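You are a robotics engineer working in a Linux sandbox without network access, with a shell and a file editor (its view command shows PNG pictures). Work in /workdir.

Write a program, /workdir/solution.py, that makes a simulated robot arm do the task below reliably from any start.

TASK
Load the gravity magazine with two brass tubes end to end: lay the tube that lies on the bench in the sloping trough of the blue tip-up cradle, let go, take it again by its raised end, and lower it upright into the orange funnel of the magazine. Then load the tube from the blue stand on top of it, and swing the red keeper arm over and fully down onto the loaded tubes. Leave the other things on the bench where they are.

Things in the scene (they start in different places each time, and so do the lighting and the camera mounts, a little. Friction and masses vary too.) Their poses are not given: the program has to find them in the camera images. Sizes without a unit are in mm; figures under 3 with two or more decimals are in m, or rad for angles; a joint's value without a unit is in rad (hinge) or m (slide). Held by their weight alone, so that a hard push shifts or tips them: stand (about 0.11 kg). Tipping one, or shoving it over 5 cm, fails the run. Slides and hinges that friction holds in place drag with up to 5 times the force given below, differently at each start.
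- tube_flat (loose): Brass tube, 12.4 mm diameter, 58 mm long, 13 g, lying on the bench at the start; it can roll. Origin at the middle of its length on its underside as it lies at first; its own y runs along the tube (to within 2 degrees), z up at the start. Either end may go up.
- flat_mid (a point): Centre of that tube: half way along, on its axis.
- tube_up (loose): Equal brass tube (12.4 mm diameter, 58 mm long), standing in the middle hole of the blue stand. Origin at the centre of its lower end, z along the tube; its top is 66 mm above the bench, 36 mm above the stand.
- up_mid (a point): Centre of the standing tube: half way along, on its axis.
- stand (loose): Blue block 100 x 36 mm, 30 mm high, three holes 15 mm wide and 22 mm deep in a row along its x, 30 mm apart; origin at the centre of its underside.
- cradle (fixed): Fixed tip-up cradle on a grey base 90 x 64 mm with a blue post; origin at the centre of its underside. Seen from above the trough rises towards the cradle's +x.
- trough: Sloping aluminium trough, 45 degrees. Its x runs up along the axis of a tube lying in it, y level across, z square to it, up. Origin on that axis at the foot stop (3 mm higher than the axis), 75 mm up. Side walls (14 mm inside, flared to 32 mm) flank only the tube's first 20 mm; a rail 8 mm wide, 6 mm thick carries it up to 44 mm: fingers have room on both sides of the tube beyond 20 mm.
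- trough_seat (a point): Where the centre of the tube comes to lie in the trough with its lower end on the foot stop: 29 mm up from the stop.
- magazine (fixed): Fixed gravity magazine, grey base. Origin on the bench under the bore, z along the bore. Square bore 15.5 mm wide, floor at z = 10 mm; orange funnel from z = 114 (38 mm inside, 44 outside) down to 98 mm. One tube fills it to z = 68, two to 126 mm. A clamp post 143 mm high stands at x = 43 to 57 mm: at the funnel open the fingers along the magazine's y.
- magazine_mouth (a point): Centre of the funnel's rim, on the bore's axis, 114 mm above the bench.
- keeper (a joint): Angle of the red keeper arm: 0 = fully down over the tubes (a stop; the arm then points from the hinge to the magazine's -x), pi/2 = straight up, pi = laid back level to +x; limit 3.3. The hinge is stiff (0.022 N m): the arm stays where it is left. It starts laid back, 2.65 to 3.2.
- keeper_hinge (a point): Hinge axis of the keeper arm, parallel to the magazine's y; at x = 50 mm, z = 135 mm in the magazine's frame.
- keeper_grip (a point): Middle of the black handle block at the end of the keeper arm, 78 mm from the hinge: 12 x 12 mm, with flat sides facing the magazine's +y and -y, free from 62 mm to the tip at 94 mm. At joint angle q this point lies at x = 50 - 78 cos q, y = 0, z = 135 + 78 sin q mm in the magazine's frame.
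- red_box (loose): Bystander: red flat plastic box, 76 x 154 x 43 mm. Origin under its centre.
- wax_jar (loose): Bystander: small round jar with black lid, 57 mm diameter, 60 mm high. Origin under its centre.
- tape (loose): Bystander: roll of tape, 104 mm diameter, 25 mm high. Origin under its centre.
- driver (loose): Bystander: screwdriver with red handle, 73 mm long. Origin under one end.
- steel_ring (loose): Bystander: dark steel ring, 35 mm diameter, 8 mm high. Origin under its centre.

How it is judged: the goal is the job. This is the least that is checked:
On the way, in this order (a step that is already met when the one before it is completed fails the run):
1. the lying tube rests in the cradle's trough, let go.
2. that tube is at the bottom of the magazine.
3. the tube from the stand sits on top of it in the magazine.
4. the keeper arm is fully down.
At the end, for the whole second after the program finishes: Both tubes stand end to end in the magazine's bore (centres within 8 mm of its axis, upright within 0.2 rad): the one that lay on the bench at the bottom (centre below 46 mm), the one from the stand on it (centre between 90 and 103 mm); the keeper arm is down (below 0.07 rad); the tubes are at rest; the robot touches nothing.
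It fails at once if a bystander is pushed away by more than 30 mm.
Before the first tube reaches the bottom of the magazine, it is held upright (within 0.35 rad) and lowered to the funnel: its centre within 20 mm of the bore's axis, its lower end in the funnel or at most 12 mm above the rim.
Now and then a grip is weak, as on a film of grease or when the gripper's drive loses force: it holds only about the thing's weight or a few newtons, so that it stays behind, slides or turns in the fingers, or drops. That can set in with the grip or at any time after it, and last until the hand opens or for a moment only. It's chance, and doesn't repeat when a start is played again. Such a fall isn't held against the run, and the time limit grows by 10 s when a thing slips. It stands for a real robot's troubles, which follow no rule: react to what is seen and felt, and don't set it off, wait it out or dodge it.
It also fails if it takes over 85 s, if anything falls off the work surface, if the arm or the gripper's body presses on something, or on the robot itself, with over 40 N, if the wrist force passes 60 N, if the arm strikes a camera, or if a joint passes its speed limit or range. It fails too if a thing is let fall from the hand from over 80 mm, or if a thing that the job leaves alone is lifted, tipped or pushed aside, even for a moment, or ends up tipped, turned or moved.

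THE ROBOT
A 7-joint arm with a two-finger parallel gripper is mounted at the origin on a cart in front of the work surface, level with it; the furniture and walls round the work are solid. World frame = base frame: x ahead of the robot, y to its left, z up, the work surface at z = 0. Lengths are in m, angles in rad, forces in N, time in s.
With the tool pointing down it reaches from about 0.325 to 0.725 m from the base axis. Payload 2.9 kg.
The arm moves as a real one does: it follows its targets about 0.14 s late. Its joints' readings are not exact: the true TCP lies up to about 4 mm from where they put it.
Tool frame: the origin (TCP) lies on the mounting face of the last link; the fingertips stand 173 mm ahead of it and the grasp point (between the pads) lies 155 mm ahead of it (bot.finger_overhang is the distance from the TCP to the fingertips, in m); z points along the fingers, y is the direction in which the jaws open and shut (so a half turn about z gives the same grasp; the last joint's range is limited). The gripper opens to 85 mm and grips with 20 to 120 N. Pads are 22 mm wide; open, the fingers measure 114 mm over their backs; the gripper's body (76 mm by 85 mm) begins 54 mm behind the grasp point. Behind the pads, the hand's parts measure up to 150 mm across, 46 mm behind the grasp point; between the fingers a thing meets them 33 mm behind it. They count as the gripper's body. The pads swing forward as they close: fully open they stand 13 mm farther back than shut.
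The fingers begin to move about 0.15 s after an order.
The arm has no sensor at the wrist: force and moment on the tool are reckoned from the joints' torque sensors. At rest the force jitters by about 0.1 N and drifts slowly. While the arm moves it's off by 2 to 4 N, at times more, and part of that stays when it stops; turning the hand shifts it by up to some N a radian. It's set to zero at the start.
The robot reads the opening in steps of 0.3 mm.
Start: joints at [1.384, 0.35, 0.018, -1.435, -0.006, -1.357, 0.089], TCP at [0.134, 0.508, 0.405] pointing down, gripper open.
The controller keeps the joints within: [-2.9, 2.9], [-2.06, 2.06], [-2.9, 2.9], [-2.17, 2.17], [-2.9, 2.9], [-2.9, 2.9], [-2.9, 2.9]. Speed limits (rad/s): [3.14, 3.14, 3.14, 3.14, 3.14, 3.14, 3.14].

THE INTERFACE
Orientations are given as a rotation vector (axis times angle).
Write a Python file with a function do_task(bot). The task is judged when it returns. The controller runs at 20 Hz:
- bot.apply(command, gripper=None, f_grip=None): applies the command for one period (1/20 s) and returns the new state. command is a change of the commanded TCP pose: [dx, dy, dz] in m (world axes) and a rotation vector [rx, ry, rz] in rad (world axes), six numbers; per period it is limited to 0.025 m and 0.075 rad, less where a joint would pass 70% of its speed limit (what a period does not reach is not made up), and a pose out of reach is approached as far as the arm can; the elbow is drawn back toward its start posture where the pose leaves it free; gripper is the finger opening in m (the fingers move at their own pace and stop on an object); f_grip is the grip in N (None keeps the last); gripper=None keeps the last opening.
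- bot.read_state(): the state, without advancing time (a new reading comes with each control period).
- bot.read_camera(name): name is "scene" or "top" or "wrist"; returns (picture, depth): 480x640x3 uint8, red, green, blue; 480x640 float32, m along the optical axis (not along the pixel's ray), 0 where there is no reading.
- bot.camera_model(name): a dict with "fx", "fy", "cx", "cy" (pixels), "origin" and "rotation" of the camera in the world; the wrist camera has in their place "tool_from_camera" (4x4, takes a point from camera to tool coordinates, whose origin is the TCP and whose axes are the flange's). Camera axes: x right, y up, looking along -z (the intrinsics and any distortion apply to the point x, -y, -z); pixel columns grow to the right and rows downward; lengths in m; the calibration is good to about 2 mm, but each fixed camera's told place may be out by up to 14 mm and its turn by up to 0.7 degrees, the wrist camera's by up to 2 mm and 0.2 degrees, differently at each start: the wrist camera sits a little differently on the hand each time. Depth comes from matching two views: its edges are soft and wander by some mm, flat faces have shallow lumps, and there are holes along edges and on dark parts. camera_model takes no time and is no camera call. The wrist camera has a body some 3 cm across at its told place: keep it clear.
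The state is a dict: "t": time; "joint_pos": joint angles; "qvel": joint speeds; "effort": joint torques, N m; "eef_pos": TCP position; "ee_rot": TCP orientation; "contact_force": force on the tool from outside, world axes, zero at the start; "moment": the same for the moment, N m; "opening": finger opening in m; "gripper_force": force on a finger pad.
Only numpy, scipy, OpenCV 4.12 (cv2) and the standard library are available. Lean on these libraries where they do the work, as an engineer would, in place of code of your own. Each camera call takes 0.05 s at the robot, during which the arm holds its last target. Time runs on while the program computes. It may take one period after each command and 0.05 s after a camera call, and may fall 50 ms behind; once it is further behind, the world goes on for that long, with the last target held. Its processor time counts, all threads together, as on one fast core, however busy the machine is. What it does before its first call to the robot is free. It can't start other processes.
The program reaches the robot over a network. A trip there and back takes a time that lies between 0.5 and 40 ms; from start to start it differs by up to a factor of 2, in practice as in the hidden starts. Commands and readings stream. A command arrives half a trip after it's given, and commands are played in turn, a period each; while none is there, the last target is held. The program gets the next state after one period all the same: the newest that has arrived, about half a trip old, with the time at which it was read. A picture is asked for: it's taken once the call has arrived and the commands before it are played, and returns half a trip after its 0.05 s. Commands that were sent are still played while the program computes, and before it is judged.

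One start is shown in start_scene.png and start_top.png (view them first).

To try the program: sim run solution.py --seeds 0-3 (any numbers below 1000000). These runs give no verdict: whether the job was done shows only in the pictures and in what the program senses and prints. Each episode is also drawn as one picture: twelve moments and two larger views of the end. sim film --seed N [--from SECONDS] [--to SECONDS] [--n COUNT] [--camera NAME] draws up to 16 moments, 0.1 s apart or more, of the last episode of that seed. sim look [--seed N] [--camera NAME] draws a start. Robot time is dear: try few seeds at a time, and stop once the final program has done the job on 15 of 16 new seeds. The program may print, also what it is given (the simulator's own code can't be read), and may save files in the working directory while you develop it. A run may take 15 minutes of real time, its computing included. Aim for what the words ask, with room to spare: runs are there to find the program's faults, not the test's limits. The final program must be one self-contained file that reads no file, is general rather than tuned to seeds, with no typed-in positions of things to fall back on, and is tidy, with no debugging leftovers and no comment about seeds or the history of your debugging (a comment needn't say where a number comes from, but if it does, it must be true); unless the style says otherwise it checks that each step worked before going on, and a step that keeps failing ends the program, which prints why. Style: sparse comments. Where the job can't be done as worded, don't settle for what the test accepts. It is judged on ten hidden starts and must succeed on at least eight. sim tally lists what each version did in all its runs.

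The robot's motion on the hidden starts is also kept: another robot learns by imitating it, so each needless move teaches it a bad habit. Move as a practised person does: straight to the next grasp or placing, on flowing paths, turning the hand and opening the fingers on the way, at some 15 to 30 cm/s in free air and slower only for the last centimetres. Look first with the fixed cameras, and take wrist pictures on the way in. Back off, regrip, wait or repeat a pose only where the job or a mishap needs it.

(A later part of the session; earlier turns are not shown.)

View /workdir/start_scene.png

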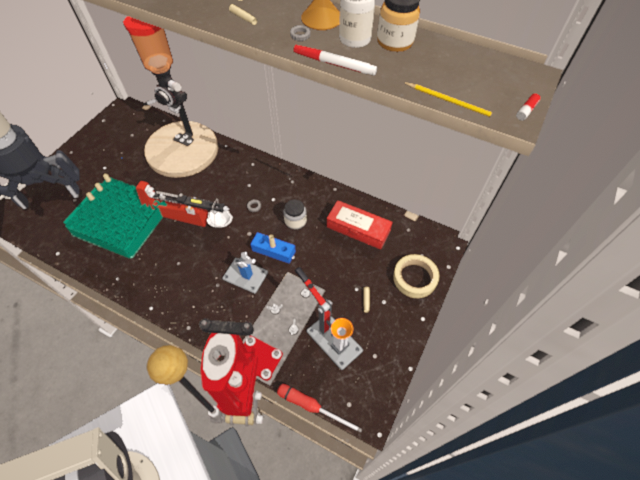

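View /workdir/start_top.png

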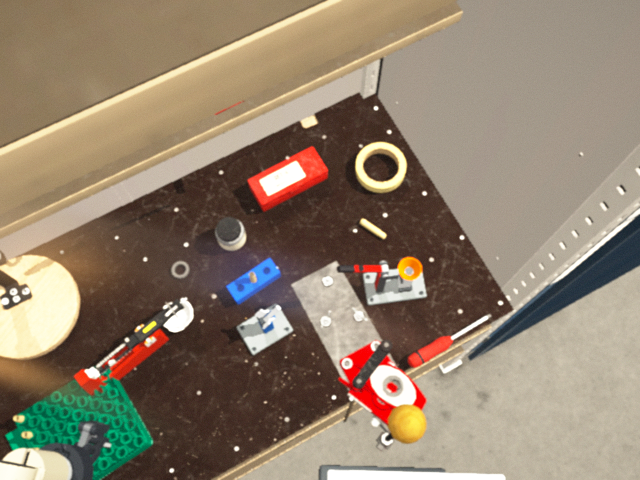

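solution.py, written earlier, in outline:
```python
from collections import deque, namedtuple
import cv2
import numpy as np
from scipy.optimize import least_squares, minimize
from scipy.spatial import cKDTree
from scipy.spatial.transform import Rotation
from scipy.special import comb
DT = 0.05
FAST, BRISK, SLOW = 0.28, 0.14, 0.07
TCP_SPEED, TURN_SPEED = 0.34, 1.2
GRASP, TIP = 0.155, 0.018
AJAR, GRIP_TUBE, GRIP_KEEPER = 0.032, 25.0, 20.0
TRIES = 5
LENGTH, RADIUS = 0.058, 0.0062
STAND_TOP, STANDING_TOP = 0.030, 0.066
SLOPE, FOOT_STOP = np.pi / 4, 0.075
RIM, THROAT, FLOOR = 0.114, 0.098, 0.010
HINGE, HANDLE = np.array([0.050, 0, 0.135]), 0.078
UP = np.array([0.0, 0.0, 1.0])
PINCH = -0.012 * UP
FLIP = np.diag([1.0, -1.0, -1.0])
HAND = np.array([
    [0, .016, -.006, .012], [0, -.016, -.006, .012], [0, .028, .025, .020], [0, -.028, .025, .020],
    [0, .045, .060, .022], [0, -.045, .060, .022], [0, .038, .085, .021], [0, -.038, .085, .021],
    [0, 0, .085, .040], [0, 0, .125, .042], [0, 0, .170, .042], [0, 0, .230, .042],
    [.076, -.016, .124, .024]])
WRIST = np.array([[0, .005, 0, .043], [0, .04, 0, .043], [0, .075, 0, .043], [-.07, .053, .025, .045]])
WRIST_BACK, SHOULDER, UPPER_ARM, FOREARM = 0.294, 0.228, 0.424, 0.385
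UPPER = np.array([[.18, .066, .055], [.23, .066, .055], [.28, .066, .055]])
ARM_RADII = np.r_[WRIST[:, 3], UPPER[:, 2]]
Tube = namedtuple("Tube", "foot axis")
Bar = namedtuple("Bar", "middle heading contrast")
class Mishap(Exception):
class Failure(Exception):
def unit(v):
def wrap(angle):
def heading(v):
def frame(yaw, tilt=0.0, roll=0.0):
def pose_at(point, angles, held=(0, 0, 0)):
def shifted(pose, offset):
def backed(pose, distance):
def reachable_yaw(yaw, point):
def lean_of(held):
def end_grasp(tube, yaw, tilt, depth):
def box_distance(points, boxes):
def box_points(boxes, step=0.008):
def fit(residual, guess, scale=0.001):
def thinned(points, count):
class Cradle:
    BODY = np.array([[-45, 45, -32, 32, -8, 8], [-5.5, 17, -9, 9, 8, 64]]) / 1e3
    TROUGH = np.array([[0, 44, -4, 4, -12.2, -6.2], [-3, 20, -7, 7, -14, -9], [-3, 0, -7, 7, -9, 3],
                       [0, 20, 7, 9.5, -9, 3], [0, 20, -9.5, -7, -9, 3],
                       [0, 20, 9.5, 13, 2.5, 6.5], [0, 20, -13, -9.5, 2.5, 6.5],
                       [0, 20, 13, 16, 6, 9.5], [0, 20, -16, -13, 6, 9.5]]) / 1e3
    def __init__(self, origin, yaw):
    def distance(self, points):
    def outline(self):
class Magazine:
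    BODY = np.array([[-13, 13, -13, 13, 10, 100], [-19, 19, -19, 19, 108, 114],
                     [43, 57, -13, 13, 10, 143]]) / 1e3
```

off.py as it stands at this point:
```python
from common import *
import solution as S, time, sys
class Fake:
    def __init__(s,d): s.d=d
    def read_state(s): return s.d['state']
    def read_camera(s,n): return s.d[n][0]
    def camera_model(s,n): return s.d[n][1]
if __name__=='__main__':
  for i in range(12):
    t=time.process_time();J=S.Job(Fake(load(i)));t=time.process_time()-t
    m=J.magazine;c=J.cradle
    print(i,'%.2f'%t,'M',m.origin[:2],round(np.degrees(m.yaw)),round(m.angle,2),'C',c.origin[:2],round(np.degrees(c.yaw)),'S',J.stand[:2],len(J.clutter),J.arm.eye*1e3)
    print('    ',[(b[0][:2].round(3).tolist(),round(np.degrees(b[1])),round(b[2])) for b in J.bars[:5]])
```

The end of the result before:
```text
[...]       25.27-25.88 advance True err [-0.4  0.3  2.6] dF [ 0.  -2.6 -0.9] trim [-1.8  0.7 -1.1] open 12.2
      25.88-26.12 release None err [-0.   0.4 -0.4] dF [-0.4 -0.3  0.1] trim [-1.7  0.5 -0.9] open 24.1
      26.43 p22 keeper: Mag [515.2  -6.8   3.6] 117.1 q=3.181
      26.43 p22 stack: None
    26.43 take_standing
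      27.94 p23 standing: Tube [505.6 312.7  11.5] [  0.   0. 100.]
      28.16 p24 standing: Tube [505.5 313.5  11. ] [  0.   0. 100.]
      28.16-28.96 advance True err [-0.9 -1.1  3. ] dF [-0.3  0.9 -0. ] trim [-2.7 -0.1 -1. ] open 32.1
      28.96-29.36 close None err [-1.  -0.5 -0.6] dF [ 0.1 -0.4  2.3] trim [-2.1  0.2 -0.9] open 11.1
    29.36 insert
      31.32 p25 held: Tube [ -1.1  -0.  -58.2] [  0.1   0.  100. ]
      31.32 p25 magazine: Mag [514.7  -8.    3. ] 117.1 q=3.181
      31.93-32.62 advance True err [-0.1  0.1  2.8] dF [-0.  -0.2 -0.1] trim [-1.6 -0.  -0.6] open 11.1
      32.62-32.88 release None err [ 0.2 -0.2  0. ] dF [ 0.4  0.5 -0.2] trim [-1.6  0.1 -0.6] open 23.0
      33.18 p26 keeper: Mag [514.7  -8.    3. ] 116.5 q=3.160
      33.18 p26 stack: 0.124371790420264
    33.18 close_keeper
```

```bash
cd /workdir && python3 - <<'E'
import ast,re,collections
s=open('solution.py').read();t=ast.parse(s)
names=collections.Counter(re.findall(r'[A-Za-z_]\w*',s))
defs=[n.name for n in ast.walk(t) if isinstance(n,(ast.FunctionDef,ast.ClassDef))]+[n.id for n in ast.walk(t) if isinstance(n,ast.Name) and isinstance(n.ctx,ast.Store)]+[n.attr for n in ast.walk(t) if isinstance(n,ast.Attribute) and isinstance(n.ctx,ast.Store)]+[a.arg for a in ast.walk(t) if isinstance(a,ast.arg)]
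print([d for d in set(defs) if names[d]<2])
for f in ast.walk(t):
    if isinstance(f,ast.FunctionDef):
        used={n.id for n in ast.walk(f) if isinstance(n,ast.Name) and isinstance(n.ctx,ast.Load)}
        un=[a.arg for a in f.args.args if a.arg not in used and a.arg!='self']+[n.id for n in ast.walk(f) if isinstance(n,ast.Name) and isinstance(n.ctx,ast.Store) and n.id not in used and n.id!='_']
        if un: print(f.name,un)
print([(i+1,len(l)) for i,l in enumerate(s.split('\n')) if len(l)>120])
E
grep -n -i -E "seed|debug|open\(" solution.py | grep -v "seeds\b" ; grep -n "#" solution.py
```

```text
['do_task']
[]
254:    """Best contrast and its angle, at each seed, of a figure's darkest inner patch over its brightest outer one."""
34:# Spheres (x, y, z, radius) that cover the hand with its fingers ajar.
40:# Spheres (outward, left, up, radius) about the wrist joint: its housing and the forearm's end.
43:# Spheres (along, left, radius) that cover the upper arm.
59:# ---------------------------------------------------------------- geometry
168:# ---------------------------------------------------------------- vision
399:            # The tube counts as lying higher if it, or the ground under a finger, is raised.
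450:    # Seen at a grazing angle, the foot's last millimetres have no depth.
516:# ---------------------------------------------------------------- motion
749:# ---------------------------------------------------------------- the job
914:            # The tube hangs steeper than the trough: set its foot down, then tip it onto the rail.
```

```bash
cd /workdir && sed -i 's/\bseeds\b/cells/g; s/Best contrast and its angle, at each seed, of/Best contrast and its angle, at each cell, of/' solution.py && grep -n -w -E "cells|seed" solution.py | head -20 && python3 -c "import solution" && md5sum solution.py && sim run solution.py --seeds 100-103 | tee final.txt
```

```text
253:def match(chart, cells, cell, inside, outside, turns):
260:        return np.take(chart, (cells @ [1, size])[:, None, None] + steps, mode="clip").mean(2)
280:    cells = np.argwhere(likely)[:, ::-1]
281:    cells = cells[np.linalg.norm(cells - size // 2, axis=1) < reach / cell]
282:    if not len(cells):
286:    score, angle = match(brass, cells, cell, inside, outside, 24)
288:    score[tall[cells[:, 1], cells[:, 0]]] *= 0.5
292:        bars.append(Bar(np.r_[centre[:2] + (cells[i] - size // 2) * cell, RADIUS], angle[i], score[i]))
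293:        score[np.linalg.norm(cells - cells[i], axis=1) < 0.02 / cell] = 0
336:    cells = np.argwhere(np.ones((17, 17))) * 2 + size // 2 - 16
344:        score, angle = match(chart, cells, cell, [ring(42, 29)], [ring(48, 35)], 90)
347:            best = (score[i], np.r_[post[:2] + (cells[i] - size // 2) * cell, 0], angle[i])
b5b5cdc51318a2a8e2db4a8b26378356  solution.py
seed 100: ran (31.86 s, 0.22 s of it while the program computed)
  peaks (forces smoothed over 0.04 s; joint_speed as a share of its limit): {'wrist_N': 18.63, 'joint_speed': 0.42}
  printed:
    Tube 2: it slipped from the fingers.
    Both tubes are loaded and the keeper is down.
seed 101: ran (27.24 s, 0.12 s of it while the program computed)
  peaks (forces smoothed over 0.04 s; joint_speed as a share of its limit): {'wrist_N': 16.43, 'joint_speed': 0.42}
  printed:
    Both tubes are loaded and the keeper is down.
seed 102: ran (27.84 s, 0.06 s of it while the program computed)
  peaks (forces smoothed over 0.04 s; joint_speed as a share of its limit): {'wrist_N': 15.47, 'joint_speed': 0.43}
  printed:
    Both tubes are loaded and the keeper is down.
seed 103: ran (26.78 s, 0.11 s of it while the program computed)
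  peaks (forces smoothed over 0.04 s; joint_speed as a share of its limit): {'wrist_N': 15.52, 'joint_speed': 0.46}
  printed:
    Both tubes are loaded and the keeper is down.
seed 100 drawn, picture: /workdir/pics/film_70_100.png
seed 101 drawn, picture: /workdir/pics/film_70_101.png
seed 102 drawn, picture: /workdir/pics/film_70_102.png
seed 103 drawn, picture: /workdir/pics/film_70_103.png
4 run
```

View /workdir/pics/film_70_100.png

```bash
cd /workdir && sim run solution.py --seeds 104-109 | tee -a final.txt
```

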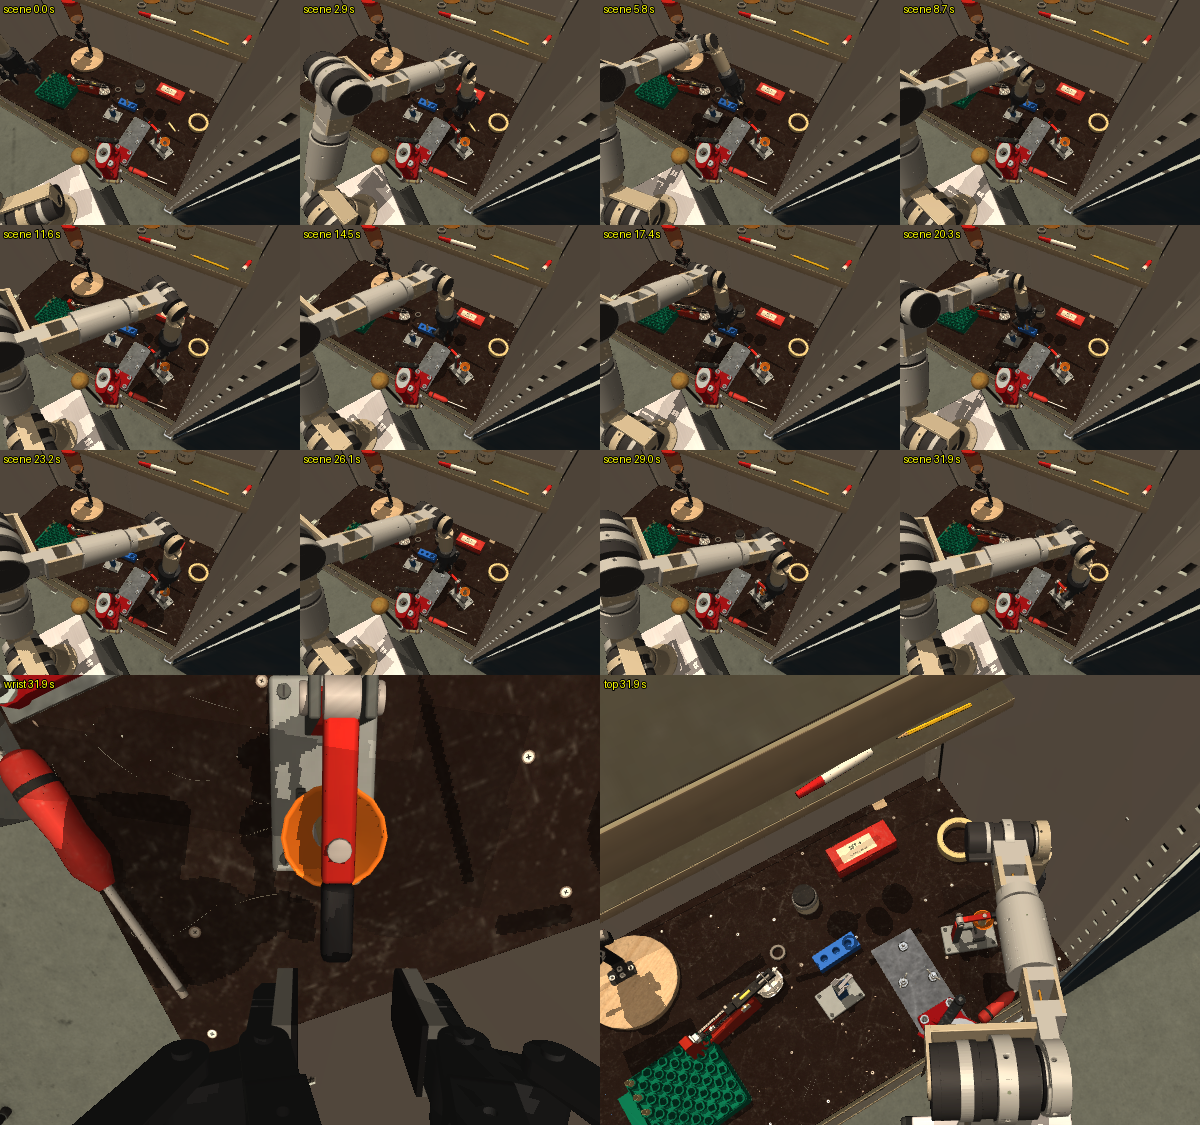

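```text
seed 104: ran (28.21 s, 0.17 s of it while the program computed)
  peaks (forces smoothed over 0.04 s; joint_speed as a share of its limit): {'wrist_N': 17.69, 'joint_speed': 0.44}
  printed:
    Both tubes are loaded and the keeper is down.
seed 105: ran (27.46 s, 0.11 s of it while the program computed)
  peaks (forces smoothed over 0.04 s; joint_speed as a share of its limit): {'wrist_N': 17.2, 'joint_speed': 0.44}
  printed:
    Both tubes are loaded and the keeper is down.
seed 106: ran (26.37 s, 0.11 s of it while the program computed)
  peaks (forces smoothed over 0.04 s; joint_speed as a share of its limit): {'wrist_N': 16.77, 'joint_speed': 0.46}
  printed:
    Both tubes are loaded and the keeper is down.
seed 107: ran (27.36 s, 0.06 s of it while the program computed)
  peaks (forces smoothed over 0.04 s; joint_speed as a share of its limit): {'wrist_N': 20.9, 'joint_speed': 0.47}
  printed:
    Both tubes are loaded and the keeper is down.
seed 108: ran (29.43 s, 0.06 s of it while the program computed)
  peaks (forces smoothed over 0.04 s; joint_speed as a share of its limit): {'wrist_N': 15.51, 'joint_speed': 0.45}
  printed:
    Both tubes are loaded and the keeper is down.
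seed 109: ran (27.09 s, 0.1 s of it while the program computed)
  peaks (forces smoothed over 0.04 s; joint_speed as a share of its limit): {'wrist_N': 14.99, 'joint_speed': 0.47}
  printed:
    Both tubes are loaded and the keeper is down.
seed 104 drawn, picture: /workdir/pics/film_76_104.png
seed 105 drawn, picture: /workdir/pics/film_76_105.png
seed 106 drawn, picture: /workdir/pics/film_76_106.png
seed 107 drawn, picture: /workdir/pics/film_76_107.png
seed 108 drawn, picture: /workdir/pics/film_76_108.png
seed 109 drawn, picture: /workdir/pics/film_76_109.png
6 run
```

```bash
cd /workdir && sim run solution.py --seeds 110-115 | tee -a final.txt; sim tally | tail -4; python3 - <<'E'
import cv2,glob,numpy as np
ims=[]
for s in range(100,116):
    f=sorted(glob.glob(f'/workdir/pics/film_*_{s}.png'))[-1]
    im=cv2.resize(cv2.imread(f)[675:],(800,300),interpolation=cv2.INTER_AREA);cv2.putText(im,str(s),(330,30),0,1,(0,255,0),2);ims.append(im)
for k,n in ((0,'a'),(8,'b')):
    cv2.imwrite(f'/workdir/{n}.png',np.vstack([np.hstack(ims[k+i:k+i+2]) for i in range(0,8,2)]))
E
```

```text
seed 110: ran (27.33 s, 0.08 s of it while the program computed)
  peaks (forces smoothed over 0.04 s; joint_speed as a share of its limit): {'wrist_N': 18.97, 'joint_speed': 0.46}
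  printed:
    Both tubes are loaded and the keeper is down.
seed 111: ran (27.24 s, 0.11 s of it while the program computed)
  peaks (forces smoothed over 0.04 s; joint_speed as a share of its limit): {'wrist_N': 19.06, 'joint_speed': 0.49}
  printed:
    Both tubes are loaded and the keeper is down.
seed 112: ran (27.2 s, 0.12 s of it while the program computed)
  peaks (forces smoothed over 0.04 s; joint_speed as a share of its limit): {'wrist_N': 23.1, 'joint_speed': 0.46}
  printed:
    Both tubes are loaded and the keeper is down.
seed 113: ran (30.82 s, 0.13 s of it while the program computed)
  peaks (forces smoothed over 0.04 s; joint_speed as a share of its limit): {'wrist_N': 16.29, 'joint_speed': 0.44}
  printed:
    Tube 1: it slipped from the fingers.
    Both tubes are loaded and the keeper is down.
seed 114: ran (1.42 s)
  peaks (forces smoothed over 0.04 s; joint_speed as a share of its limit): {'wrist_N': 0.03, 'joint_speed': 0.0}
  printed:
    Stopped: the stand is not to be seen.
seed 115: ran (27.19 s)
  peaks (forces smoothed over 0.04 s; joint_speed as a share of its limit): {'wrist_N': 20.14, 'joint_speed': 0.53}
  printed:
    Both tubes are loaded and the keeper is down.
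seed 110 drawn, picture: /workdir/pics/film_82_110.png
seed 111 drawn, picture: /workdir/pics/film_82_111.png
seed 112 drawn, picture: /workdir/pics/film_82_112.png
seed 113 drawn, picture: /workdir/pics/film_82_113.png
seed 115 drawn, picture: /workdir/pics/film_82_115.png
6 run
version 18, dev.py: 1 runs, on seeds 26; peak wrist force 61 N, highest fall 38 mm, largest shift of a thing to be left alone 0 mm
version 19, dev.py: 1 runs, on seeds 26; peak wrist force 29 N, highest fall 38 mm, largest shift of a thing to be left alone 1 mm
version 20, dev.py: 1 runs, on seeds 27; peak wrist force 15 N, highest fall 48 mm, largest shift of a thing to be left alone 1 mm
version 21, solution.py as it stands: 16 runs, on seeds 100-115; peak wrist force 23 N, highest fall 54 mm, largest shift of a thing to be left alone 4 mm
Traceback (most recent call last):
  File "<stdin>", line 4, in <module>
IndexError: list index out of range
```

```bash
cd /workdir && sim look --seed 114 --camera scene; sim look --seed 114 --camera top; python3 - <<'E'
import cv2,glob,numpy as np
ims=[]
for s in range(100,116):
    f=sorted(glob.glob(f'/workdir/pics/film_*_{s}.png'))
    im=cv2.resize(cv2.imread(f[-1])[675:],(800,300),interpolation=cv2.INTER_AREA) if f else np.zeros((300,800,3),np.uint8)
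    cv2.putText(im,str(s),(330,30),0,1,(0,255,0),2);ims.append(im)
for k,n in ((0,'a'),(8,'b')):
    cv2.imwrite(f'/workdir/{n}.png',np.vstack([np.hstack(ims[k+i:k+i+2]) for i in range(0,8,2)]))
E
sim film --seed 113 --from 3 --to 16 --n 16 --camera wrist
```

View /workdir/a.png

View /workdir/b.png

```text
picture: /workdir/pics/look_1.png
picture: /workdir/pics/look_2.png
picture: /workdir/pics/part_8_113.png
```

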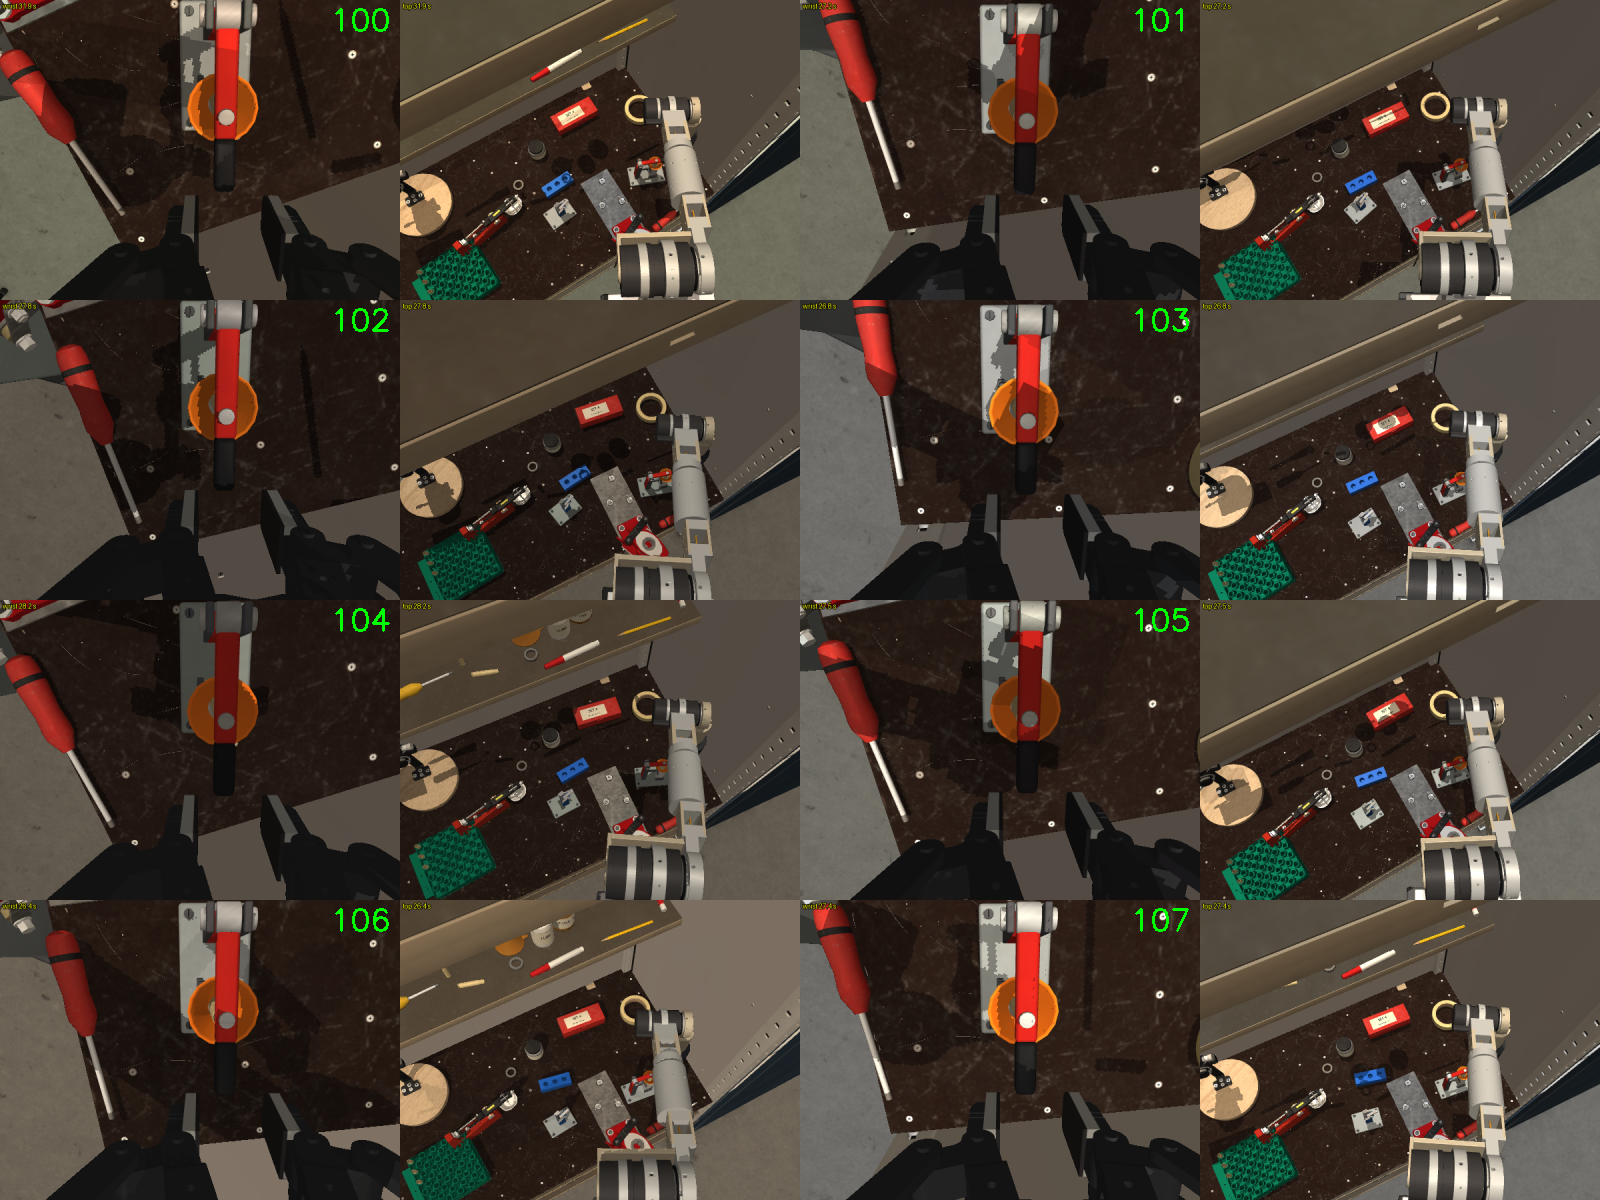

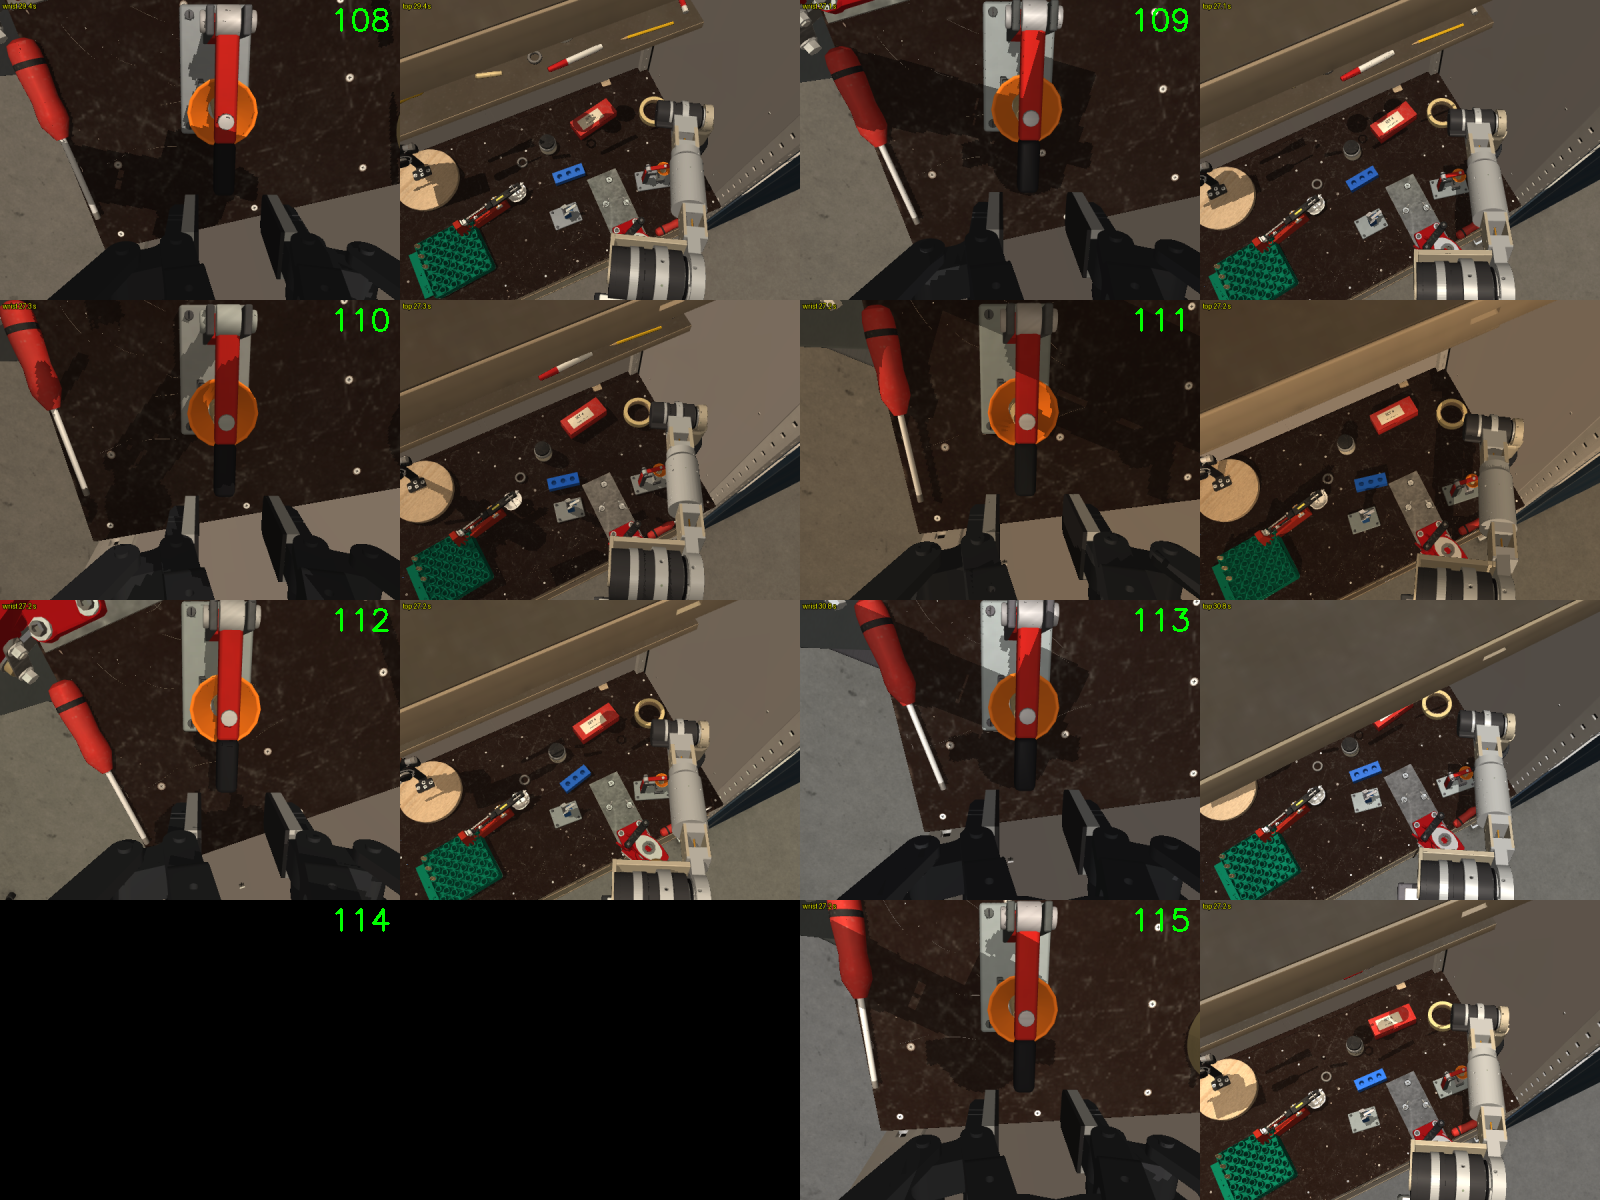

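View /workdir/pics/look_2.png

View /workdir/pics/look_1.png

View /workdir/pics/part_8_113.png

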